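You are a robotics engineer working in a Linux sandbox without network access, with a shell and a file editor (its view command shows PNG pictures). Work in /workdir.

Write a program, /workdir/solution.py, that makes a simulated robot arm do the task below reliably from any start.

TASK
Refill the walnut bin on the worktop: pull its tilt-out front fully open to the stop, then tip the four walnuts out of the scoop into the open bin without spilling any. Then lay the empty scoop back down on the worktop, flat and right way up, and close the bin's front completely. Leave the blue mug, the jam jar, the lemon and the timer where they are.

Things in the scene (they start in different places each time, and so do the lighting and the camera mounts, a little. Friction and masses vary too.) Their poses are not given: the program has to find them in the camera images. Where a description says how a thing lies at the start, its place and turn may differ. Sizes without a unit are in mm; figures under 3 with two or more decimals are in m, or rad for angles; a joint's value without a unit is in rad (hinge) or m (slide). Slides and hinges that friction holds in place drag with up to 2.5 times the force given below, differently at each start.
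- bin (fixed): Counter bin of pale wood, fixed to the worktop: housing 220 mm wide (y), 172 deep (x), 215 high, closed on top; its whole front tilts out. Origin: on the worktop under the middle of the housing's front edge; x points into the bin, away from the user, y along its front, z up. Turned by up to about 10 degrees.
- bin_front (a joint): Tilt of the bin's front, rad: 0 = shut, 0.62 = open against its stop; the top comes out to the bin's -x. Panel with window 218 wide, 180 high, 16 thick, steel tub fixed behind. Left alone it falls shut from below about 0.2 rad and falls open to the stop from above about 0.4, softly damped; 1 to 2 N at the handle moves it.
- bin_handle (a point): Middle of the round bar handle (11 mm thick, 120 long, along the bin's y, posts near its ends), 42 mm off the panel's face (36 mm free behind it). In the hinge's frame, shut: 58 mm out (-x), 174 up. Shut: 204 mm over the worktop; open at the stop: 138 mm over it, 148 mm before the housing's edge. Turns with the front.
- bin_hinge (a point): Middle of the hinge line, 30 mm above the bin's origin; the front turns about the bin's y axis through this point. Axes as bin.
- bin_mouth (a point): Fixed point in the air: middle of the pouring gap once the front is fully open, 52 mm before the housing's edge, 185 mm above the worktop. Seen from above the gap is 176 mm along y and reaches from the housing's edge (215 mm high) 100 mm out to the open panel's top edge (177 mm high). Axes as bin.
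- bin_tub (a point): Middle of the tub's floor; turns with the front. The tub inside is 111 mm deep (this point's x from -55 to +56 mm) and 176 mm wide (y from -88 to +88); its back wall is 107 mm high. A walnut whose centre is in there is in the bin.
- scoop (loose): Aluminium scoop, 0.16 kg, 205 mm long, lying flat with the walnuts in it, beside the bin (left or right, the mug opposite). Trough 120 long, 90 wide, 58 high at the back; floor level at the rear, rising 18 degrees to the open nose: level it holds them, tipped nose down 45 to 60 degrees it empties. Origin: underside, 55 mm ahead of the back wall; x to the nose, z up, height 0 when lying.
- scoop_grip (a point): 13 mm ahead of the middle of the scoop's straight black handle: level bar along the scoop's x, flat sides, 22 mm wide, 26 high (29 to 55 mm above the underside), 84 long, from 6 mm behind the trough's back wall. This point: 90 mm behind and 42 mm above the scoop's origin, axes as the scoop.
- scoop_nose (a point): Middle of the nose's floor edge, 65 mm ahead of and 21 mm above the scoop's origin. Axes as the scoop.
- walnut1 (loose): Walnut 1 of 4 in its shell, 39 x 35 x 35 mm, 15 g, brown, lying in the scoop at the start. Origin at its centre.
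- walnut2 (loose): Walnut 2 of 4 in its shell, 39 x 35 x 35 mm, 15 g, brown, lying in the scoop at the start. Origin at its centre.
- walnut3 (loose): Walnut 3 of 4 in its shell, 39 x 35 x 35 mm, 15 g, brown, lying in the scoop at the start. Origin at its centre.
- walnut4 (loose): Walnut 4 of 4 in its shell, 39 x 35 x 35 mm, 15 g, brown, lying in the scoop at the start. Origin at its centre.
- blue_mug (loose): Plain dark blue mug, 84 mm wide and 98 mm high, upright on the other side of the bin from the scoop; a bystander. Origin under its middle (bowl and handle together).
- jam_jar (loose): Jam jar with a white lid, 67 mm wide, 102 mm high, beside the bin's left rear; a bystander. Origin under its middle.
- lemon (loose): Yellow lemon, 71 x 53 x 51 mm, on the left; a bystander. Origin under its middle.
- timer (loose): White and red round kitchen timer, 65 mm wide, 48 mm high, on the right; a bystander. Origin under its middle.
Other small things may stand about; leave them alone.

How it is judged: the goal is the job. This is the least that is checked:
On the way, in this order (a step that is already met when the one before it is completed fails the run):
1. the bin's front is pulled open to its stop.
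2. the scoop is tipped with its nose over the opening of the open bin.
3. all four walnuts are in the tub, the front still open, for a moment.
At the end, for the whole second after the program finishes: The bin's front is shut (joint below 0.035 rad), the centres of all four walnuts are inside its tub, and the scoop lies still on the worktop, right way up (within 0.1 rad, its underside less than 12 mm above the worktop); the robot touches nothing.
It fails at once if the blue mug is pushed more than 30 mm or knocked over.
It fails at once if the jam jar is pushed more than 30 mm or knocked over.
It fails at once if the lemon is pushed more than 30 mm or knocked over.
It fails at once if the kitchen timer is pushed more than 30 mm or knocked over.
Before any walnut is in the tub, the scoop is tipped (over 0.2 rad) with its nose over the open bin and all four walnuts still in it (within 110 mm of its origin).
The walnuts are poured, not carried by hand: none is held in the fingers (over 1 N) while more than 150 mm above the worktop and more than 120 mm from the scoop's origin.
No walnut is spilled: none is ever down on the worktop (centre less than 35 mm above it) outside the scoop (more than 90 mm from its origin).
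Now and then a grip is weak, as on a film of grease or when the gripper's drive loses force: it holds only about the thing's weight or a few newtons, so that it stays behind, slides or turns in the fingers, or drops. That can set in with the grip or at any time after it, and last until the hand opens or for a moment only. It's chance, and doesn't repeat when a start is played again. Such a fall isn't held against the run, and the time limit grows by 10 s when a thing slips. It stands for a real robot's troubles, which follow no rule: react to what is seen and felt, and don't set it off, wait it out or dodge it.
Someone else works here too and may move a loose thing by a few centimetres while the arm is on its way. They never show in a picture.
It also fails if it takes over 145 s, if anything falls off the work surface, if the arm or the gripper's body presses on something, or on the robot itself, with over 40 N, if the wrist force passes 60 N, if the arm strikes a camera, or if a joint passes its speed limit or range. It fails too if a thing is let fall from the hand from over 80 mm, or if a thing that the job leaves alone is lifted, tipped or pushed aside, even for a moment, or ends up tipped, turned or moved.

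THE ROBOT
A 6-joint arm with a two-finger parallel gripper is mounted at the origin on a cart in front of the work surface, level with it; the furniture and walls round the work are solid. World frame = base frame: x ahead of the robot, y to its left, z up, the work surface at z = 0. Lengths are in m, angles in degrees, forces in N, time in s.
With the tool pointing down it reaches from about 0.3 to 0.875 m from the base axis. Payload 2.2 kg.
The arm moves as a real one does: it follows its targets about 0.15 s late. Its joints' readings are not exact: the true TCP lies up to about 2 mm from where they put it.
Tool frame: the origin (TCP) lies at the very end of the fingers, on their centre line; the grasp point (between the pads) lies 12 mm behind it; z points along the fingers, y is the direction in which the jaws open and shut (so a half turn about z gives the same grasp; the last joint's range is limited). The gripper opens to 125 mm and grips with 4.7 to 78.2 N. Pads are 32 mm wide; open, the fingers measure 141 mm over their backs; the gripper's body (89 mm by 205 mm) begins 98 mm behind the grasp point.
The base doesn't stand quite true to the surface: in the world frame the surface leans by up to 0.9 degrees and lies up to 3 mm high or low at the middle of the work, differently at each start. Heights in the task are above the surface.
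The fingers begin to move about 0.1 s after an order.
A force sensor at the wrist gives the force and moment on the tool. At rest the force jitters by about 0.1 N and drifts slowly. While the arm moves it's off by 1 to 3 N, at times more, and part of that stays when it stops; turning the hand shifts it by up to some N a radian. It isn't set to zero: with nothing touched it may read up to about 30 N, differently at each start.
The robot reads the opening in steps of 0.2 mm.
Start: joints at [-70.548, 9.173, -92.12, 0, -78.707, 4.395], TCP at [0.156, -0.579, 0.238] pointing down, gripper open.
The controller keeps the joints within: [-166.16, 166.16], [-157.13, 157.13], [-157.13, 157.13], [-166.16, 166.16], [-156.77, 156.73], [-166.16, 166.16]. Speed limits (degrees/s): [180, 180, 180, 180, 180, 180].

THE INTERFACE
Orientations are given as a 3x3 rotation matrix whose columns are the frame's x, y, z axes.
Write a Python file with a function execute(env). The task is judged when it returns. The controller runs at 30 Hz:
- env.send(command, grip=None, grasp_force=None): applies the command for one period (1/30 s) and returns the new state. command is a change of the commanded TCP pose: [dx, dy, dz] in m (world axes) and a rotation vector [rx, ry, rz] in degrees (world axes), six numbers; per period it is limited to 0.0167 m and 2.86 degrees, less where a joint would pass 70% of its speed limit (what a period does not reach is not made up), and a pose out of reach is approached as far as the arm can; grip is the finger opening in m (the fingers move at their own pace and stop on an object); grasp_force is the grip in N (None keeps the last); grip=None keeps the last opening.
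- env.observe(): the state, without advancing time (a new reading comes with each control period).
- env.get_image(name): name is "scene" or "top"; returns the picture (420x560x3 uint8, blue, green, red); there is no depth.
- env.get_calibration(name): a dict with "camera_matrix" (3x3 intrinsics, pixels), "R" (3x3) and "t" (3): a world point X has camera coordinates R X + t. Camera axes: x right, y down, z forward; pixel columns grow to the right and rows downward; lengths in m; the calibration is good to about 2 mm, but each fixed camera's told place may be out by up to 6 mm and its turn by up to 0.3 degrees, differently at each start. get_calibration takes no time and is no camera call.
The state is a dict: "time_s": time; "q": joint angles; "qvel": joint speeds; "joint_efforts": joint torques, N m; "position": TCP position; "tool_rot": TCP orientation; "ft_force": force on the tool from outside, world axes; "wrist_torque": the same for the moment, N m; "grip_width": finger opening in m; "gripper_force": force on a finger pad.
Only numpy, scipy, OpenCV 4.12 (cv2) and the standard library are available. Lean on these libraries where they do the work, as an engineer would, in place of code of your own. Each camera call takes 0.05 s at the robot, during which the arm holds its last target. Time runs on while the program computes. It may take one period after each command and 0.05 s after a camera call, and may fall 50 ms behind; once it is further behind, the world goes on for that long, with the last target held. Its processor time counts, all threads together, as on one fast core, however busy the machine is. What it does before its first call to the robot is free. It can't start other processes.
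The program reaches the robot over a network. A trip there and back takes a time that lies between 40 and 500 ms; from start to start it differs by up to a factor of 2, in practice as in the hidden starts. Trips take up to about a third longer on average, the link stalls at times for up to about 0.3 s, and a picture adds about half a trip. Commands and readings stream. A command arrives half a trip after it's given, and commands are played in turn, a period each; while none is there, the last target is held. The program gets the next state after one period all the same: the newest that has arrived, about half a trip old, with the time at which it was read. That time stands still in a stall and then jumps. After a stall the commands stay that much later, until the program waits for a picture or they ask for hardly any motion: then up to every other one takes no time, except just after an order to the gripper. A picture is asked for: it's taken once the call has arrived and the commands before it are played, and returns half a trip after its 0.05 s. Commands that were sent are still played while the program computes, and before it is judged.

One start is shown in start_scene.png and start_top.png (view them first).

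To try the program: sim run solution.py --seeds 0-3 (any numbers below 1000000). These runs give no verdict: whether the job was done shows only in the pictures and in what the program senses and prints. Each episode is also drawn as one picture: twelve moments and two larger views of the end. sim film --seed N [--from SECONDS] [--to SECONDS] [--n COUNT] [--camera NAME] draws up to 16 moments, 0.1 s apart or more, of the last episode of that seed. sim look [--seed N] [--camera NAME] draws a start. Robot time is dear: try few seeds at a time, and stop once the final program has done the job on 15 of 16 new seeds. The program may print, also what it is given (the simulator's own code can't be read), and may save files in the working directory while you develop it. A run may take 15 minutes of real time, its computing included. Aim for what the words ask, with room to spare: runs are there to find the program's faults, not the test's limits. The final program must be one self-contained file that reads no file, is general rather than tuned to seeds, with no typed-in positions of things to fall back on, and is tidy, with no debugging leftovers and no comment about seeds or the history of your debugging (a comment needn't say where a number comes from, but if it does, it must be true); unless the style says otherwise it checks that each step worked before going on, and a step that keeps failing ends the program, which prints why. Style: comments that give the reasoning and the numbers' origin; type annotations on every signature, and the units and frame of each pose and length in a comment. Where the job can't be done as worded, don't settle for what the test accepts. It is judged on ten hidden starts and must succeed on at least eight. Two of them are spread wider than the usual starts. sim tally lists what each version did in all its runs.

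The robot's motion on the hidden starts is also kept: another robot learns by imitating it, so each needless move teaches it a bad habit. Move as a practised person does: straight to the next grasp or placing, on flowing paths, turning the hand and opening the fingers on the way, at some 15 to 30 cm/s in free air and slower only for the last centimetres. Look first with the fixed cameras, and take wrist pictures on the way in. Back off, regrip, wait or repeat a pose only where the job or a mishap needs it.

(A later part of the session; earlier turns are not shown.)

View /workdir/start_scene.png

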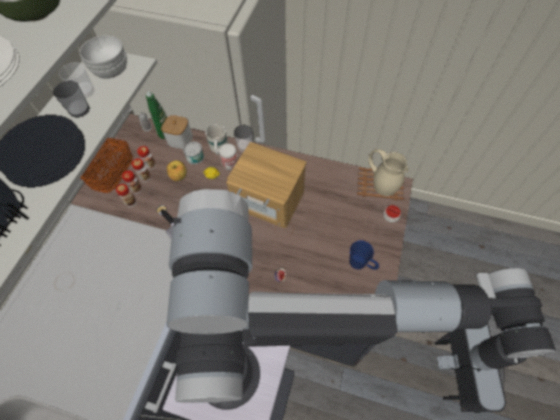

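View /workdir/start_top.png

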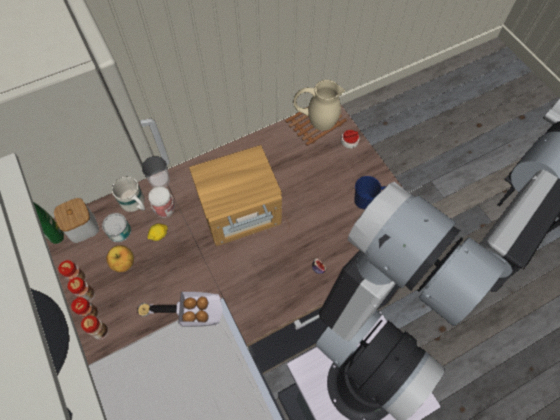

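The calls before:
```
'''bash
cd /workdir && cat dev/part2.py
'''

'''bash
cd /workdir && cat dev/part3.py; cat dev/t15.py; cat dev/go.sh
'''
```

```text


# ------------------------------------------------------------------------------------ planning

PERIOD = 1 / 30
FREE_SPEED, CLOSE_SPEED = 0.27, 0.08     # m/s in free air and over the last centimetres
TURN_SPEED = np.radians(72)              # the controller cuts off at 86 degrees/s
JOINT_SPEED = np.radians(100)            # and at 126 degrees/s for a joint
BLEND = np.hanning(17)[1:-1] / 8         # half a second of smoothing, which rounds every corner
CLEARANCE = 0.014                        # kept from obstacles; the cameras are out by up to 0.01
# The fitted furniture that the wrist can reach: x, y, z ranges in the world, triangulated.
FURNITURE = [((-0.5, 0.92), (0.56, 1.0), (0.33, 1.2)),      # wall shelves on the left
             ((0.92, 1.6), (0.19, 1.0), (-0.5, 0.52))]      # fridge with its handle
WRIST_BOX = ((-0.05, 0.05), (-0.115, 0.09), (-0.05, 0.05))  # housing of joint 5, in link 4; seen

Waypoint = tuple[Array, float]           # a world pose of the hand, and the speed toward it in m/s
Solid = tuple[Array, Array, Array]       # a box: world centre(s), rotation(s), half sizes


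def trajectory(start: Array, waypoints: Sequence[Waypoint]) -> Array:
    """World poses (n, 5), one a period, from rest at `start` through the waypoints to rest."""
    poses, speeds = [start], []
    for pose, speed in waypoints:
        poses.extend(np.linspace(poses[-1], pose, 5)[1:])
        speeds.extend([speed] * 4)
    poses = np.array(poses)
    steps = np.diff(poses, axis=0)
    durations = np.max([np.linalg.norm(steps[:, :3], axis=1) / speeds,
                        np.linalg.norm(steps[:, 3:], axis=1) / TURN_SPEED,
                        abs(np.diff(solve_joints(poses), axis=0)).max(1) / JOINT_SPEED], axis=0)
    times = np.r_[0, np.cumsum(durations + 1e-6)]
    margin = len(BLEND) // 2 * PERIOD
    ticks = np.arange(PERIOD - margin, times[-1] + margin + PERIOD, PERIOD)
    corners = np.column_stack([np.interp(ticks, times, column) for column in poses.T])
    return convolve1d(corners, BLEND, axis=0, mode="nearest")


def freely(*poses: Array) -> list[Waypoint]:
    """World poses as waypoints to be passed at the speed for free air."""
    return [(pose, FREE_SPEED) for pose in poses]


def solid(box: tuple, origin: Array, turn: Array) -> Solid:
    """A box given by x, y, z ranges in frames with world origins (..., 3) and rotations."""
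    low, high = np.transpose(box)
    return origin + turn @ ((low + high) / 2), turn, (high - low) / 2


def solids(boxes: Iterable[tuple], pose: Array) -> list[Solid]:
    """Boxes given in the frames of world poses (..., 5)."""
    return [solid(box, pose[..., :3], rotation(pose)) for box in boxes]


def gap(moving: Solid, fixed: Solid) -> float:
    """Least gap between a box in n poses and a fixed box (a lower bound, by separating axes)."""
    (centres, turns, half), (centre, turn, fixed_half) = moving, fixed
    offsets, own = (centres - centre) @ turn, np.swapaxes(turns, 1, 2) @ turn
    rough = np.max(abs(offsets) - fixed_half - half @ abs(own), axis=1).min()
    if rough > 0.05:
        return rough
    other = np.broadcast_to(np.eye(3), own.shape)
    axes = np.hstack([own, other, np.cross(own[:, :, None], other[:, None]).reshape(-1, 9, 3)])
    reach = abs(axes @ np.swapaxes(own, 1, 2)) @ half + abs(axes) @ fixed_half
    apart = abs(np.einsum("nij,nj->ni", axes, offsets)) - reach
    return (apart / np.maximum(np.linalg.norm(axes, axis=2), 1e-6)).max(1).min()


@dataclass(frozen=True)
class Hold:
    """How the hand holds the scoop: by its handle or, only to move it aside, across its trough."""
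    lean: float                 # the hand leans back toward the handle's end by this angle
    turn: float                 # hand's yaw minus the scoop's: a multiple of a half turn
    by_trough: bool = False

    @property
    def width(self) -> float:
        """Width of what is between the pads."""
        return 0.090 if self.by_trough else 0.022

    @property
    def opening(self) -> float:
        """Opening on the way in and out: 15 mm beside the trough, 20 mm beside the handle."""
        return 0.120 if self.by_trough else 0.062

    @property
    def tcp(self) -> Array:
        """The TCP in the scoop's frame; 3 mm deep, so that a low worktop still fills the pads."""
        # Fingers that lean forward grip further back, to stay off the trough's back wall.
        pads = (0.008, 0, 0.036) if self.by_trough else SCOOP_GRIP + [0.03 * min(self.lean, 0), 0, 0]
        return pads + (PAD_CENTRE + 0.003) * np.array([np.sin(self.lean), 0, -np.cos(self.lean)])

    def hand(self, scoop: Array) -> Array:
        """World pose of the hand for a world pose of the scoop."""
        pitch = (scoop[4] - self.lean) * np.cos(self.turn)
        return np.r_[to_world(scoop, self.tcp)[0], scoop[3] + self.turn, pitch]

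    def scoop(self, hand: Array) -> Array:
        """World poses (..., 5) of the scoop for world poses of the hand."""
        pose = hand.copy()
        pose[..., 3] -= self.turn
        pose[..., 4] = hand[..., 4] * np.cos(self.turn) + self.lean
        pose[..., :3] -= rotation(pose) @ self.tcp
        return pose


class Space:
    """What the arm must keep clear of, with the bin's front at a given tilt."""

    def __init__(self, bin_pose: Array, tilt: float, clearance: float = CLEARANCE) -> None:
        self.bin_pose, self.clearance = bin_pose, clearance
        self.bin = (solids([HOUSING], bin_pose)
                    + solids([PANEL, BAR_BOX, TUB], front_pose(bin_pose, tilt)))
        self.furniture = solids(FURNITURE, np.zeros(5))

    def allows(self, poses: Array, opening: float, hold: Hold | None = None) -> bool:
        """Whether world poses (n, 5) of the hand are in reach and clear, with any held scoop."""
        joints = solve_joints(poses)
        if not in_range(joints):
            return False
        parts = solids([HAND_BODY, HAND_BRACKET, *finger_boxes(opening)], poses)
        if hold is not None:
            parts += solids(SCOOP_BOXES, hold.scoop(poses))
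        wrist = solid(WRIST_BOX, *link_frames(joints)[3])
        pairs = itertools.chain(itertools.product(parts, self.bin),
                                itertools.product([parts[0], wrist], self.furniture))
        return all(gap(moving, fixed) > self.clearance for moving, fixed in pairs)

    def route(self, start: Array, goal: Array, opening: float,
              hold: Hold | None = None) -> list[Array] | None:
        """The lowest clear way up, across and down: the world poses between `start` and `goal`."""
        # The loose things nearby are at most 0.1 high; the last level clears the bin as well.
        levels = np.array([0.12, 0.18, 0.245]) + (hold.tcp[2] if hold else 0)
        if hold is None and np.linalg.norm(goal[:2] - start[:2]) < 0.06:
            levels = np.r_[0.085, levels]          # a small correction need only clear the scoop
        heights = {(max(up, start[2]), max(down, goal[2])) for up in levels for down in levels}
        # A scoop right beside the open front is lifted at a slant, away from it.
        away = np.r_[start[:2] - to_world(self.bin_pose, (-0.06, 0, 0))[0, :2], 0, 0, 0]
        for slant in (0.0, 0.05) if hold else (0.0,):
            for up, down in sorted(heights, key=sum):
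                via = [raised(start, up - start[2]) + slant * away / np.linalg.norm(away),
                       raised(goal, down - goal[2])]
                path = trajectory(start, freely(*via, goal))[::2]
                if hold is None:                   # an empty hand can always rise the way it came
                    leaving = np.linalg.norm((path - start)[:, [0, 1, 3, 4]], axis=1) > 0.001
                    path = np.vstack([path[leaving], goal])
                if self.allows(path, opening, hold):
                    return via
        return None


def in_range(joints: Array) -> bool:
    """Whether joint angles (n, 6) keep 6 degrees from the limits and the elbow stays bent."""
    return bool(np.all(abs(joints) < JOINT_LIMITS - np.radians(6))
                and np.all(joints[:, 2] < np.radians(-30))
                and np.all(joints[:, 4] > np.radians(-140)))    # or the hand nears the forearm


POUR_TILT = np.radians(58)     # the scoop empties at 45 to 60 degrees


def pouring_pose(bin_pose: Array, heading: float, tilt: float) -> Array:
    """World pose of the scoop, tipped by `tilt`, its nose over the gap and `heading` off bin x.

    The walnuts leave moving forward, so the nose stays short of the gap's middle (x = -0.052).
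    Level, the scoop clears the housing. As it tips, the nose sinks to 23 mm above the panel's
    edge, where it is by 20 degrees, when the walnuts begin to roll over the rising floor.
    """
    height = np.interp(tilt, np.radians([0, 20, 58]), [0.260, 0.212, 0.200])
    aside = np.sin(heading)
    nose = (-0.068 + 0.016 * abs(aside), -0.025 * aside, height)
    return shifted(shifted(bin_pose, nose, heading, tilt), -SCOOP_NOSE)


@dataclass
class Plan:
    """A way to take the scoop and empty it."""
    hold: Hold
    heading: float         # of the scoop while pouring, from the bin's x; not wrapped


def column_above(hand: Array) -> Array:
    """World poses (n, 5) straight up from one, to above the bin."""
    return np.linspace(hand, raised(hand, 0.22), 9)


def holds_for(scoop: Array, space: Space, leans: Iterable[float], headroom: float,
              by_trough: bool = False) -> Iterator[Hold]:
    """Holds with which the hand can come straight down on the scoop at a world pose.

    `leans` are in degrees. The hand's body must stay `headroom` above the worktop.
    """
    nearest = round((np.arctan2(scoop[1], scoop[0]) - scoop[3]) / np.pi)
    corners = np.vstack([grid(*HAND_BODY), grid(*HAND_BRACKET)])
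    for lean, half_turns in itertools.product(leans, (0, -1, 1)):
        hold = Hold(np.radians(lean), (nearest + half_turns) * np.pi, by_trough)
        column = column_above(hold.hand(scoop))
        if to_world(column[0], corners)[:, 2].min() > headroom and space.allows(column, hold.opening):
            yield hold


def plan_pour(scoop: Array, space: Space, hand: Array) -> Plan | None:
    """The clear plan with the least joint travel from the world pose `hand`, if there is one."""
    ranked = []
    holds = holds_for(scoop, space, range(-20, 31, 10), headroom=0.108)    # over the jam jar
    for hold, aside in itertools.product(holds, np.radians(np.arange(-60, 61, 15))):
        heading = scoop[3] - space.bin_pose[3] + wrap(space.bin_pose[3] + aside - scoop[3])
        tipping = [hold.hand(pouring_pose(space.bin_pose, heading, tilt)) for tilt in (0, POUR_TILT)]
        joints = solve_joints(np.array([hand, hold.hand(scoop), *tipping]))
        if in_range(joints[1:]):
            # Joints 4 and 6 make the difference; all but the first leg is travelled twice.
            travel = [1, 2, 2] @ abs(np.diff(joints[:, [3, 5]], axis=0)).sum(1)
            # Pouring square into the bin leaves the most room on both sides, and a hand that
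            # leans back 10 degrees at first need not reach so far over the bin at the end.
            cost = travel + 5 * aside ** 2 + 2 * abs(hold.lean - np.radians(10)) + (hold.lean < 0)
            ranked.append((cost, Plan(hold, heading), tipping))
    for _, plan, (level, tipped) in sorted(ranked, key=lambda entry: entry[0]):
        if (space.allows(np.linspace(level, tipped, 5), plan.hold.width)
                and space.route(plan.hold.hand(scoop), level, plan.hold.width, plan.hold)):
            return plan
    return None


def hold_for_clearing(scoop: Array, bin_pose: Array, views: Sequence[View]) -> Hold | None:
    """A hold for moving the scoop at a world pose aside while the front is shut, if there is one."""
    distance = free_distance(views, scoop)
    # The handle if possible, and the least lean, since a steep hand passes only over low things.
    choices = ((0, 15, -15, 30, -30), False), ((0, -15, -30), True), ((45, -45), False)
    for clearance, (leans, by_trough) in itertools.product((0.010, 0.005), choices):
        for hold in holds_for(scoop, Space(bin_pose, 0.0, clearance), leans, 0.085, by_trough):
            beside = to_world(hold.hand(scoop), grid((-0.016, 0.016), (-0.068, 0.068), [0]))
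            if not by_trough or distance(beside).min() > 0:
                return hold
    return None


def place_for_clearing(scoop: Array, hold: Hold, bin_pose: Array,
                       views: Sequence[View]) -> Array | None:
    """The nearest world pose to slide the scoop to from which it can be poured with room to spare.

    On the way no part of it comes within 15 mm of another thing, unless it was as near before.
    """
    steps = np.arange(-0.15, 0.151, 0.025)
    shifts = grid(steps, steps, np.radians(np.arange(-60, 61, 20)))
    shifts = shifts[np.argsort(np.linalg.norm(shifts * [1, 1, 0.1], axis=1))]
    ways = np.linspace(scoop, scoop + np.array([level_pose(shift) for shift in shifts]), 6, axis=1)
    outline = np.vstack([grid(np.linspace(-0.055, 0.06, 7), np.linspace(-0.045, 0.045, 5), [0]),
                         grid(np.linspace(-0.145, -0.06, 5), [0], [0])])
    points = to_world(ways, outline)
    room = free_distance(views, scoop)(points.reshape(len(ways), -1, 3)).reshape(points.shape[:-1])
    ways = ways[np.all(room >= np.minimum(room[:, :1] - 0.001, 0.015), axis=(1, 2))]
    shut = Space(bin_pose, 0.0, 0.005)
    for spare, way in itertools.product((0.015, 0.002), ways):
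        opened = Space(bin_pose, OPEN_TILT, CLEARANCE + spare)
        hands = np.array([hold.hand(pose) for pose in way])
        if (any(holds_for(way[-1], opened, [0], 0.0)) and shut.allows(hands, hold.opening, hold)
                and shut.allows(column_above(hands[-1]), hold.opening) and plan_pour(way[-1], opened, hands[-1])):
            return way[-1]
    return None
```

```text


# ------------------------------------------------------------------------------------ the robot

Guard = Callable[[], "str | None"]       # judges the newest readings; names the trouble, if any
Subject = tuple[Array, float]            # world points, and the share of them a look must show


class Interrupted(Exception):
    """A step was cut short by something felt or seen and can be tried again."""


class Robot:
    """Streams poses to the arm and watches the readings, which come up to half a second late."""

    def __init__(self, env: Any) -> None:
        self.env = env
        self.cameras = [Camera(name, env.get_calibration(name)) for name in ("scene", "top")]
        # Commands are changes of the controller's target, which begins at the stated start
        # joints; the first readings sag up to a centimetre from it.
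        self.target = hand_pose(START_JOINTS)      # world pose of the hand, as last commanded
        self.opening, self.grip_force = 0.125, 20.0
        self.states: list[State] = [env.observe()]

    @property
    def state(self) -> State:
        """The newest reading."""
        return self.states[-1]

    def note(self, state: State) -> None:
        """Keep a reading, unless it is only the last one again because the link has stalled."""
        if state["time_s"] > self.state["time_s"]:
            self.states.append(state)

    def step(self, pose: Array) -> None:
        """Command a world pose of the hand for one period."""
        turn = Rotation.from_matrix(rotation(pose) @ rotation(self.target).T)
        command = np.r_[pose[:3] - self.target[:3], turn.as_rotvec(degrees=True)]
        self.note(self.env.send(command, self.opening, self.grip_force))
        self.target = pose

    def collision(self) -> str | None:
        """Complain of a sudden load. The sensor's zero wanders, so it is taken from 1 s before."""
        before = self.states[max(len(self.states) - 30, 0)]["ft_force"]
        rise = np.linalg.norm(self.state["ft_force"] - before)
        return "the hand ran into something" if rise > 28 else None

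    def move(self, waypoints: Sequence[Waypoint], guard: Guard | None = None,
             opening: float | None = None, landing_force: float | None = None) -> None:
        """Flow through the waypoints to a stop; if the guard complains, brake and raise.

        The fingers go to `opening` on the way, once they are 7 cm from where they let go, and
        the grip eases to `landing_force` for the last 6 cm.
        """
        poses = trajectory(self.target, waypoints)
        for index, pose in enumerate(poses):
            if opening is not None and np.linalg.norm(pose[:3] - poses[0, :3]) > 0.07:
                self.opening = opening
            if landing_force is not None and np.linalg.norm(pose[:3] - poses[-1, :3]) < 0.06:
                self.grip_force = landing_force
            self.step(pose)
            trouble = guard() if guard else None
            if trouble:
                for ahead in np.cumsum([0.8, 0.6, 0.4, 0.2]):
                    self.step(np.array([np.interp(index + ahead, np.arange(len(poses)), column)
                                        for column in poses.T]))
                raise Interrupted(trouble)
        self.opening = self.opening if opening is None else opening

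    def hold_still(self, seconds: float) -> None:
        """Keep the target for a time."""
        for _ in range(round(seconds / PERIOD)):
            self.step(self.target)

    def catch_up(self) -> None:
        """Hold until the readings show the TCP within 4 mm of its target, or for 1.5 s."""
        for _ in range(45):
            if np.linalg.norm(self.state["position"] - self.target[:3]) < 0.004:
                return
            self.step(self.target)

    def grip(self, opening: float, force: float | None = None, wait: float = 0.0) -> None:
        """Order a finger opening and force, and stay put for `wait` while the fingers move."""
        self.opening, self.grip_force = opening, force or self.grip_force
        self.hold_still(wait)

    def look(self, cameras: Iterable[Camera] | None = None) -> list[View]:
        """Pictures from the given cameras, or from both. Each stops the arm for a round trip."""
        views = []
        for camera in cameras or self.cameras:
            image = self.env.get_image(camera.name)
            self.note(self.env.observe())
            views.append(View(camera, image, np.radians(self.state["q"]), self.state["grip_width"]))
        return views

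    def viewpoint(self, poses: Array, subjects: Sequence[Subject],
                  opening: float) -> tuple[int, list[Camera]]:
        """At which of some world poses of the hand to stop for a look, and with which cameras.

        That is the last pose at which the arm leaves enough of each subject in sight, or else
        the best one. One camera is used if it sees enough alone.
        """
        best = -1.0, 0, self.cameras
        for index, joints in reversed(list(enumerate(solve_joints(poses)))):
            clear = [1 - np.float32(hidden_by_arm(camera, joints, opening)) for camera in self.cameras]
            enough = np.array([[sample(mask, camera.project(points)).mean() / share
                                for points, share in subjects]
                               for camera, mask in zip(self.cameras, clear)])
            alone, together = enough.min(1), enough.max(0).min()
            if together >= 1:
                return index, [self.cameras[alone.argmax()]] if alone.max() >= 1 else self.cameras
            best = max(best, (together, index, self.cameras), key=lambda entry: entry[0])
        return best[1:]


class Carry:
    """Feels, through the fingers and the wrist, whether a held scoop is still held level.

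    The full scoop turns on the pads with about 0.15 N m and the empty one with 0.10; one that has
    swung down between them with next to none. The sensor's zero creeps as the hand turns, so only
    readings close in time, or from the same pose, are compared.
    """
    USUAL_WEIGHT, USUAL_MOMENT = 1.8, 0.145      # N and N m, as the wrist reads them at lift-off
    SENSOR_TO_PADS = 0.23      # m; from the ratio of moment to force when pulling the bar
    HAND_UNBALANCE = 0.23      # kg m; mass times lever of the hand, from moments while tipping

    def __init__(self, robot: Robot, hold: Hold) -> None:
        self.robot, self.hold = robot, hold
        self.load = self.USUAL_MOMENT      # moment on the pads at lift-off, N m
        self.first = len(robot.states)     # index of the first reading of the present leg
        self.outward = np.zeros((0, 3)), np.zeros(0)     # world places and moments of the way out

    def moments(self, states: Sequence[State]) -> Array:
        """Nose-down moments at the wrist about the scoop's y axis, N m."""
        zero = self.robot.states[0]["wrist_torque"]      # most of the offset is fixed in the world
        return -np.cos(self.hold.turn) * np.array([s["tool_rot"][:, 1] @ (s["wrist_torque"] - zero)
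                                                   for s in states])

    def leg(self) -> tuple[Array, Array]:
        """World places (n, 3) and moments (n) of the present leg's readings with the hand level.

        In a corner the hand's own inertia gives as much moment as the scoop, so it is taken out.
        """
        states = self.robot.states[self.first:]
        if len(states) < 9:
            return np.zeros((0, 3)), np.zeros(0)
        times, places, turns = (np.array([s[key] for s in states])
                                for key in ("time_s", "position", "tool_rot"))
        acceleration = np.gradient(np.gradient(places, times, axis=0), times, axis=0)
        forward = turns[:, :, 0] * np.cos(self.hold.turn)
        inertia = self.HAND_UNBALANCE * np.sum((acceleration + [0, 0, 9.81]) * forward, axis=1)
        moments = np.convolve(self.moments(states) - inertia, np.ones(5) / 5, "same")
        level = abs(forward[:, 2] - np.sin(self.hold.lean)) < np.radians(4)
        level[:4] = level[-4:] = False     # the ends lack neighbours to differentiate and average
        level &= places[:, 2] > 0.06       # lower down, the worktop may be bearing some of it
        return places[level], moments[level]

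    def between_fingers(self) -> bool:
        """Whether the opening is that of the part of the scoop that is to be held."""
        return abs(self.robot.state["grip_width"] - self.hold.width) < 0.006

    def grip_trouble(self) -> str | None:
        """Complain if the fingers no longer press on the scoop, or if something is hit."""
        if not self.between_fingers():
            return "the scoop has left the fingers"
        if max(s["gripper_force"] for s in self.robot.states[-3:]) < 8:
            return "the grip has gone weak"
        return self.robot.collision()

    def came_up(self, share: float) -> bool:
        """Whether, just after lifting, the hand bears at least this share of the usual load."""
        now = self.robot.states[-4:]
        before = [s for s in self.robot.states if s["grip_width"] > self.hold.width + 0.02][-6:]
        weight = (np.mean([s["ft_force"][2] for s in before])
                  - np.mean([s["ft_force"][2] for s in now]))
        moment = (self.moments(now).mean() - self.moments(before).mean()
                  - weight * self.SENSOR_TO_PADS * np.sin(self.hold.lean))
        print('heft', round(moment, 3), round(weight, 2), self.robot.state['grip_width']) #DBG
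        self.load, self.first = max(moment, 0.12), len(self.robot.states)
        # Across the trough the pads are near the balance point, so only the weight tells.
        borne = weight / self.USUAL_WEIGHT if self.hold.by_trough else moment / self.USUAL_MOMENT
        return borne > share and not self.grip_trouble()

    def outward_trouble(self) -> str | None:
        """Guard for the way to the bin: a sudden loss of most of the moment means a swing."""
        if self.hold.scoop(self.robot.target)[4] > np.radians(10):
            # The nose is over the gap, the best place for the walnuts however the scoop is held.
            self.outward = self.leg()
            return self.robot.collision()
        _, moments = self.outward = self.leg()
        if len(moments) < 16:
            return self.grip_trouble()
        # The zero creeps by up to about 0.15 N m for each radian that the hand turns.
        then, now = (self.robot.states[index]["tool_rot"] for index in (-22, -7))
        lost = (np.median(moments[-24:-12]) - np.median(moments[-6:])
                - 0.15 * Rotation.from_matrix(then.T @ now).magnitude())
        self.dbg = max(getattr(self, 'dbg', -1), lost / self.load) #DBG
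        return "the scoop has turned in the fingers" if lost > 0.7 * self.load else self.grip_trouble()

    def turn_back(self) -> None:
        """Begin the way back."""
        self.first = len(self.robot.states)

    def return_trouble(self) -> str | None:
        """Guard for the way back, which passes the same poses: more is missing than the walnuts."""
        (places, moments), (old_places, old_moments) = self.leg(), self.outward
        if len(moments) >= 6 and len(old_moments):
            twins = np.linalg.norm(places[-6:, None] - old_places, axis=2).argmin(1)
            # The walnuts' 0.6 N also acted on the lever that a leaning hand has about the sensor.
            lost = (np.median(old_moments[twins] - moments[-6:])
                    - 0.6 * self.SENSOR_TO_PADS * np.sin(self.hold.lean))
            self.dbg2 = max(getattr(self, 'dbg2', -1), lost / self.load) #DBG
            if lost > 0.75 * self.load:
                return "the scoop has turned in the fingers"
        return self.grip_trouble()


# ------------------------------------------------------------------------------------ the job

ATTEMPTS = 5
BAR_FORCE = 6.0            # light, so that the bar can slide and turn between the pads
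SCOOP_FORCE = 60.0         # firm, against the moment of the load 7 cm ahead of the pads
SOFT_FORCE = 18.0          # for the trough, and so that a scoop gives way if it lands early


def scoop_subjects(scoop: Array) -> list[Subject]:
    """What a look at the scoop at a world pose must show: half its handle and half its trough."""
    handle = grid(np.linspace(-0.14, -0.06, 9), (-0.008, 0.008), [0.045])
    trough = grid(np.linspace(-0.055, 0.065, 7), np.linspace(-0.045, 0.045, 5), [0.03])
    return [(to_world(scoop, handle), 0.5), (to_world(scoop, trough), 0.5)]


def shift_between(one: Array, other: Array) -> float:
    """How far the scoop's handle or nose moves, at most, between two world poses."""
    ends = [SCOOP_GRIP, SCOOP_NOSE]
    return float(np.linalg.norm(to_world(one, ends) - to_world(other, ends), axis=1).max())


class Job:
    """The steps of the task, each with its check, and what is known of the scene between them."""

    def __init__(self, env: Any) -> None:
        self.robot = Robot(env)
        self.first_views = self.views = self.robot.look()
        self.bin = find_bin(self.views)            # world pose
        self.tilt = 0.0                            # of the front, as last left or seen
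        for view in self.views:
            view.hide_bin(self.bin, self.tilt)
        seen = find_scoop(self.views)
        # World pose of the scoop; None while the arm hides it, as its start pose may.
        self.scoop = seen.pose if seen and seen.loaded else None

    def run(self) -> None:
        """Do the whole job, going back to whatever step a mishap has undone."""
        for _ in range(ATTEMPTS):
            try:
                if self.tilt < OPEN_TILT - 0.1:
                    self.make_room()
                    self.open_front()
                self.empty_scoop()
                break
            except Interrupted as trouble:
                print(f"Trying again, since {trouble}.")
        else:
            raise StepFailed(f"the walnuts could not be poured in {ATTEMPTS} attempts")
        self.shut_front()

    # ---- going and looking

    def way_to(self, goal: Array, opening: float, hold: Hold | None = None) -> list[Array]:
        """World poses that lead from the hand's to `goal`, clear of the bin and the furniture."""
        for clearance in (CLEARANCE, 0.004):       # the smaller only in a close spot
            via = Space(self.bin, self.tilt, clearance).route(self.robot.target, goal, opening, hold)
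            if via:
                return via
        raise StepFailed("there is no clear way for the arm")

    def look(self, cameras: Iterable[Camera] | None = None) -> None:
        """Take new pictures, and note a front that isn't where it was left."""
        self.views = self.robot.look(cameras)
        tilt = measure_tilt(self.views, self.bin)
        if tilt is not None and abs(tilt - self.tilt) > 0.1:
            self.tilt = tilt
        for view in self.views:
            view.hide_bin(self.bin, self.tilt)

    def look_on_way(self, goal: Array, opening: float, subjects: Sequence[Subject],
< truncated lines 288-309 >
...p(self.views)
            if seen:
                self.scoop = seen.pose
                return seen
        raise StepFailed("the scoop is not to be seen lying flat on the worktop")

    # ---- the front

    def at_bar(self, tilt: float, out: float, down: float, yaw: float) -> Array:
        """World pose of the upright hand, its TCP `out` before the bar and `down` below it."""
        bar = to_world(front_pose(self.bin, tilt), BAR)[0]
        return np.r_[bar + rotation(self.bin) @ [-out, 0, -down], yaw, 0]

    def easy_yaw(self) -> float:
        """The hand's present yaw, changed only as far as the last joint needs in front of the bin."""
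        azimuth = np.arctan2(self.bin[1], self.bin[0])
        return float(np.clip(self.robot.target[3], azimuth - 2.3, azimuth + 2.3))

    def open_front(self) -> None:
        """Pinch the bar from above, pull it along its arc to the stop, and let go.

        The fingers tell that they had the bar; the next look tells that the front stayed open.
        """
        robot = self.robot
        yaw = self.bin[3] + np.copysign(np.pi / 2, robot.target[3] - self.bin[3])
        # At a 40 mm opening the 8 mm finger passes through the middle of the 36 mm behind the bar.
        # Pulled 3 mm outward throughout, it errs toward the yielding bar and not the panel, and
        # ends by pressing the front to its stop; the arm gives way at some 2 N a millimetre.
        pinch, *arc = (self.at_bar(tilt, 0.003, PAD_CENTRE + 0.003, yaw)
                       for tilt in np.linspace(self.tilt, OPEN_TILT, 9))
        above = raised(pinch, 0.045)
        try:
            robot.move(freely(*self.way_to(above, 0.040), above) + [(pinch, CLOSE_SPEED)],
                       robot.collision, opening=0.040)
            robot.grip(0.0, BAR_FORCE, wait=0.25)
            if self.scoop is None:
                self.find_hidden_scoop()
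            robot.move([(pose, 0.12) for pose in arc], robot.collision)
            if abs(robot.state["grip_width"] - BAR_THICKNESS) > 0.005:
                raise Interrupted("the bar was not between the fingers")
        except Interrupted:
            robot.grip(0.028, wait=0.2)
            robot.move(freely(raised(robot.target, 0.08)))
            self.look()
            raise
        robot.grip(0.028, wait=0.2)                # any wider and a finger would touch the panel
        self.tilt = OPEN_TILT

    def find_hidden_scoop(self) -> None:
        """With the hand at the bar, look for a scoop that the arm hid, before the front swings out."""
        for camera in self.robot.cameras:
            self.look([camera])
            seen = find_scoop(self.views)
            if seen and seen.loaded:
                self.scoop = seen.pose
                if not self.can_pour():
                    raise Interrupted("the scoop lies in the way of the front")
                return

    def pushing_poses(self) -> list[Array]:
        """World poses of the hand for shutting the front: one short of the bar, then its arc."""
        yaw = self.easy_yaw()                      # closed fingers can push at any yaw
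        touch = (BAR_THICKNESS / 2 + FINGER_HALF_WIDTH * abs(np.cos(yaw - self.bin[3]))
                 + FINGER_THICKNESS * abs(np.sin(yaw - self.bin[3])))
        # Early on the bar moves more up than in, and friction would lock it unless the fingers
        # rise faster than it does. The push ends 2 mm short: the front's weight holds it shut.
        depths = np.interp(np.arange(9), [0, 4], [0.027, 0.014])
        return [self.at_bar(self.tilt, touch + 0.020, 0.043, yaw),
                *(self.at_bar(tilt, touch + 0.002, depth, yaw)
                  for tilt, depth in zip(np.linspace(self.tilt, 0, 9), depths))]

    def shut_front(self) -> None:
        """Push the bar along its arc with closed fingers, draw back, and see the front shut."""
        robot = self.robot
        for _ in range(ATTEMPTS):
            before, *arc = self.pushing_poses()
            via = self.way_to(before, 0.0) if np.linalg.norm(before - robot.target) > 0.03 else []
            try:
                robot.move(freely(*via, before) + [(pose, 0.11) for pose in arc],
                           robot.collision, opening=0.0)
            except Interrupted as trouble:
                print(f"The push was cut short, since {trouble}.")
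            away = robot.target + np.r_[rotation(self.bin) @ [-0.06, 0, 0.03], 0, 0]
            robot.move(freely(away))
            _, cameras = robot.viewpoint(away[None], [(panel_edge(self.bin, 0.0), 0.3)], 0.0)
            tilt = measure_tilt(robot.look(cameras), self.bin)
            if tilt is None or tilt > 0.035:       # it may still have been sinking shut
                tilt = measure_tilt(robot.look(), self.bin)
            self.tilt = OPEN_TILT if tilt is None else tilt
            if self.tilt <= 0.035:
                return
        raise StepFailed("the front is not seen to shut")

    # ---- the scoop

    def can_pour(self) -> bool:
        """Whether the scoop, where it lies, can be taken and poured once the front is open."""
        return plan_pour(self.scoop, Space(self.bin, OPEN_TILT), self.robot.target) is not None

    def make_room(self) -> None:
        """With the front still shut, move the scoop aside if the open front would block it."""
        if self.scoop is None or self.can_pour():
            return
        hold = hold_for_clearing(self.scoop, self.bin, self.first_views + self.views)
        if hold is None:
            raise StepFailed("the scoop lies too close to the bin for the hand to take it")
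        self.approach_scoop(hold)
        if not Space(self.bin, 0.0, 0.004).allows(hold.hand(self.scoop)[None], hold.opening):
            raise Interrupted("the scoop has been moved closer to the bin")
        place = place_for_clearing(self.scoop, hold, self.bin, self.first_views + self.views)
        if place is None:
            self.search_scoop()
            raise Interrupted("no free place for the scoop was seen")
        print('clear', hold, place - self.scoop) #DBG
        self.take_scoop(hold)
        self.robot.move([(raised(hold.hand(place), 0.015), 0.15), (hold.hand(place), 0.05)])
        self.robot.grip(hold.opening, wait=0.25)
        self.scoop = place

    def approach_scoop(self, hold: Hold) -> None:
        """Go toward the scoop and look again from as near as it can be seen: it may have moved."""
        grasp = hold.hand(self.scoop)
        self.look_on_way(grasp, hold.opening,
                         [*scoop_subjects(self.scoop), (panel_edge(self.bin, self.tilt), 0.3)],
                         lambda way: (np.linalg.norm(way[:, :3] - grasp[:3], axis=1) < 0.25)
                         & (way[:, 2] > 0.08))
        seen = find_scoop(self.views, self.scoop)
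        # A move is believed only from a good view; else the arm backs off for one.
        if seen is None or (shift_between(seen.pose, self.scoop) > 0.015 and seen.handle_seen < 0.55):
            self.search_scoop()
            raise Interrupted("the scoop was not where it had been")
        self.scoop = seen.pose

    def take_scoop(self, hold: Hold) -> Carry:
        """Grip the scoop and lift it 15 mm, where the wrist must feel its load before going on.

        A scoop that slips at this height tilts by 10 degrees at most and keeps its walnuts, so
        it is set down again and gripped afresh.
        """
        robot, grasp = self.robot, hold.hand(self.scoop)
        above, carry = raised(grasp, 0.04), Carry(robot, hold)
        try:
            robot.move(freely(*self.way_to(above, hold.opening), above) + [(grasp, CLOSE_SPEED)],
                       robot.collision, opening=hold.opening)
            # If a fresh grip feels as light as the first, the scoop may simply be a light one.
            for share in (0.6, 0.4, 0.4):
                robot.grip(0.0, SOFT_FORCE if hold.by_trough else SCOOP_FORCE, wait=0.3)
                robot.move([(raised(grasp, 0.015), 0.06)])
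                robot.catch_up()
                if not carry.between_fingers():
                    raise Interrupted("the scoop was not between the fingers")
                if carry.came_up(share):
                    return carry
                print("Gripping afresh, since the scoop did not come up firmly.")
                robot.grip(0.0, SOFT_FORCE)
                robot.move([(grasp, CLOSE_SPEED)])
                robot.grip(hold.opening, wait=0.4)
            raise Interrupted("the scoop would not come up firmly")
        except Interrupted:
            robot.grip(hold.opening)
            robot.move([(raised(robot.target, 0.03), CLOSE_SPEED), (raised(grasp, 0.18), FREE_SPEED)])
            raise

    def choose_plan(self) -> Plan:
        """Plan the pour; if the scoop now lies under the open front, shut that to make room."""
        for clearance in (CLEARANCE, 0.007):
            plan = plan_pour(self.scoop, Space(self.bin, OPEN_TILT, clearance), self.robot.target)
            if plan:
                return plan
        self.shut_front()
        raise Interrupted("the scoop lies in the way of the front")

    def empty_scoop(self) -> None:
        """Take the scoop, pour, lay it back, and see that the walnuts went into the tub."""
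        robot = self.robot
        if self.scoop is None:
            self.search_scoop()
        plan, expected = self.choose_plan(), self.scoop
        self.approach_scoop(plan.hold)
        if self.tilt < OPEN_TILT - 0.1:
            raise Interrupted("the front has not stayed open")
        if shift_between(self.scoop, expected) > 0.007:
            plan = self.choose_plan()
        print('plan', np.degrees([plan.hold.lean, wrap(plan.hold.turn), wrap(plan.heading)]).round()) #DBG
        hold, grasp = plan.hold, plan.hold.hand(self.scoop)
        level, *tipping = (hold.hand(pouring_pose(self.bin, plan.heading, tilt))
                           for tilt in np.linspace(0, POUR_TILT, 7))
        carry = self.take_scoop(hold)
        mark('carry') #DBG
        via = self.way_to(level, hold.width, hold)
        try:
            robot.move(freely(*via) + [(pose, 0.10) for pose in tipping], carry.outward_trouble)
            robot.hold_still(0.5)                  # for the last walnut to roll off
            mark('back') #DBG
            carry.turn_back()
            robot.move(freely(*tipping[-2::-1], *via[::-1], raised(grasp, 0.015)) + [(grasp, 0.05)],
                       carry.return_trouble, landing_force=SOFT_FORCE)
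        except Interrupted as trouble:
            print(f"Laying the scoop down, since {trouble}.")
            self.land_slipped_scoop(hold)
        print('sag', getattr(carry, 'dbg', 0), getattr(carry, 'dbg2', 0)) #DBG
        robot.grip(hold.opening, wait=0.25)
        mark('laid') #DBG
        self.check_pour()

    def land_slipped_scoop(self, hold: Hold) -> None:
        """Lay a scoop that may hang nose down between the pads back where it came from.

        The pads come down on an arc round the nose's place. At whatever angle the scoop hangs,
        its nose lands there and it turns level as the hand draws back.
        """
        robot, grasp = self.robot, hold.hand(self.scoop)
        robot.catch_up()
        if robot.state["grip_width"] < hold.width / 2:
            return                                 # it has fallen; the look will tell where
        robot.grip(0.0, 2 * SOFT_FORCE)            # holds it, yet lets it turn on landing
        reach = np.linalg.norm(SCOOP_NOSE - SCOOP_GRIP)
        # The nose lands on the worktop, which is as far below the pads as they lie high at rest.
        arc = [hold.hand(shifted(self.scoop, (reach * (1 - np.cos(angle)), 0,
                                              reach * np.sin(angle) - SCOOP_GRIP[2] * angle / 1.5)))
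               for angle in np.radians(np.arange(80, 0, -10))]
        space = Space(self.bin, self.tilt, 0.004)
        arc = [pose for pose in arc if pose[2] < robot.target[2] + 0.01
               and space.allows(pose[None], hold.width, hold)] + [grasp]
        # First lift the hanging nose over the bin or the loose things, unless it is nearly home.
        height = robot.target[2]
        if np.linalg.norm(robot.target[:2] - grasp[:2]) > 0.03:
            height = max(height, reach + (0.21 if height > 0.25 else 0.11))
        via = [raised(pose, height - pose[2]) for pose in (robot.target, arc[0])]
        robot.move(freely(*via, arc[0]) + [(pose, 0.10) for pose in arc[1:]], landing_force=SOFT_FORCE)

    def check_pour(self) -> None:
        """On the way to the front, see the scoop lie flat and empty, and walnuts in the tub."""
        start = self.robot.target
        self.look_on_way(self.pushing_poses()[0], 0.0,
                         [*scoop_subjects(self.scoop), (tub_bottom(self.bin), 0.8)],
                         lambda way: np.linalg.norm(way[:, :3] - start[:3], axis=1) > 0.08)
        in_tub = walnuts_show_in_tub(self.views, self.bin)
        seen = find_scoop(self.views, self.scoop) or self.search_scoop()
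        self.scoop = seen.pose
        if seen.loaded:
            raise Interrupted("there are walnuts left in the scoop")
        if not in_tub:
            raise StepFailed("the scoop is empty, but no walnuts show in the tub")


def execute(env: Any) -> None:
    """Entry point: do the job, or say why it could not be done."""
    try:
        Job(env).run()
        print("Done: walnuts show in the tub, the scoop lies empty, and the front is shut.")
    except StepFailed as failure:
        print(f"Stopped: {failure}.")
import pickle,sys,glob,io,contextlib
exec(open('dev/part1.py').read())
rng=np.random.default_rng(1);np.set_printoptions(precision=1,suppress=True,linewidth=200)
for f in sorted(glob.glob('data/r*.pkl')):
    L=pickle.load(open(f,'rb'));C={n:Camera(n,c) for n,c in L['cal'].items()};M={}
    for k,m in L['marks']:M.setdefault(m,k)
    if 'carry' not in M:continue
    V=[View(C[n],I,np.radians(s['q']),s['grip_width']) for n,I,s,k in L['im']];b=find_bin(V[:2])
    k0=max(k for *_,k in L['im'] if k<M['carry']);W=[v for v,x in zip(V,L['im']) if x[3]==k0]
    for v in W:v.hide_bin(b,OPEN_TILT)
    s=L['log'][M['carry']-1][3];R=s['tool_rot'];r=[]
    with contextlib.redirect_stdout(io.StringIO()):
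        ref=None
        for sg in(1,-1):
            d=sg*R[:,0];ref=ref or find_scoop(W,level_pose((*(s['position'][:2]+.09*d[:2]),np.arctan2(d[1],d[0]))))
        for i in range(8):
            a=rng.uniform(0,6.3);g=find_scoop(W,ref.pose+level_pose((.045*np.cos(a),.045*np.sin(a),rng.uniform(-.35,.35))))
            r.append(np.nan if g is None else 1000*np.linalg.norm(to_world(g.pose,SCOOP_GRIP)-to_world(ref.pose,SCOOP_GRIP)))
    print(f[6:12],len(W),np.array(r))
cd /workdir; cat dev/part[123].py dev/wrapper.py $2 > dev/try.py; sim run dev/try.py --seeds $1 | grep -v -e drawn -e printed: | sed 's/peaks (forces smoothed over 0.04 s; joint_speed as a share of its limit)//'
```

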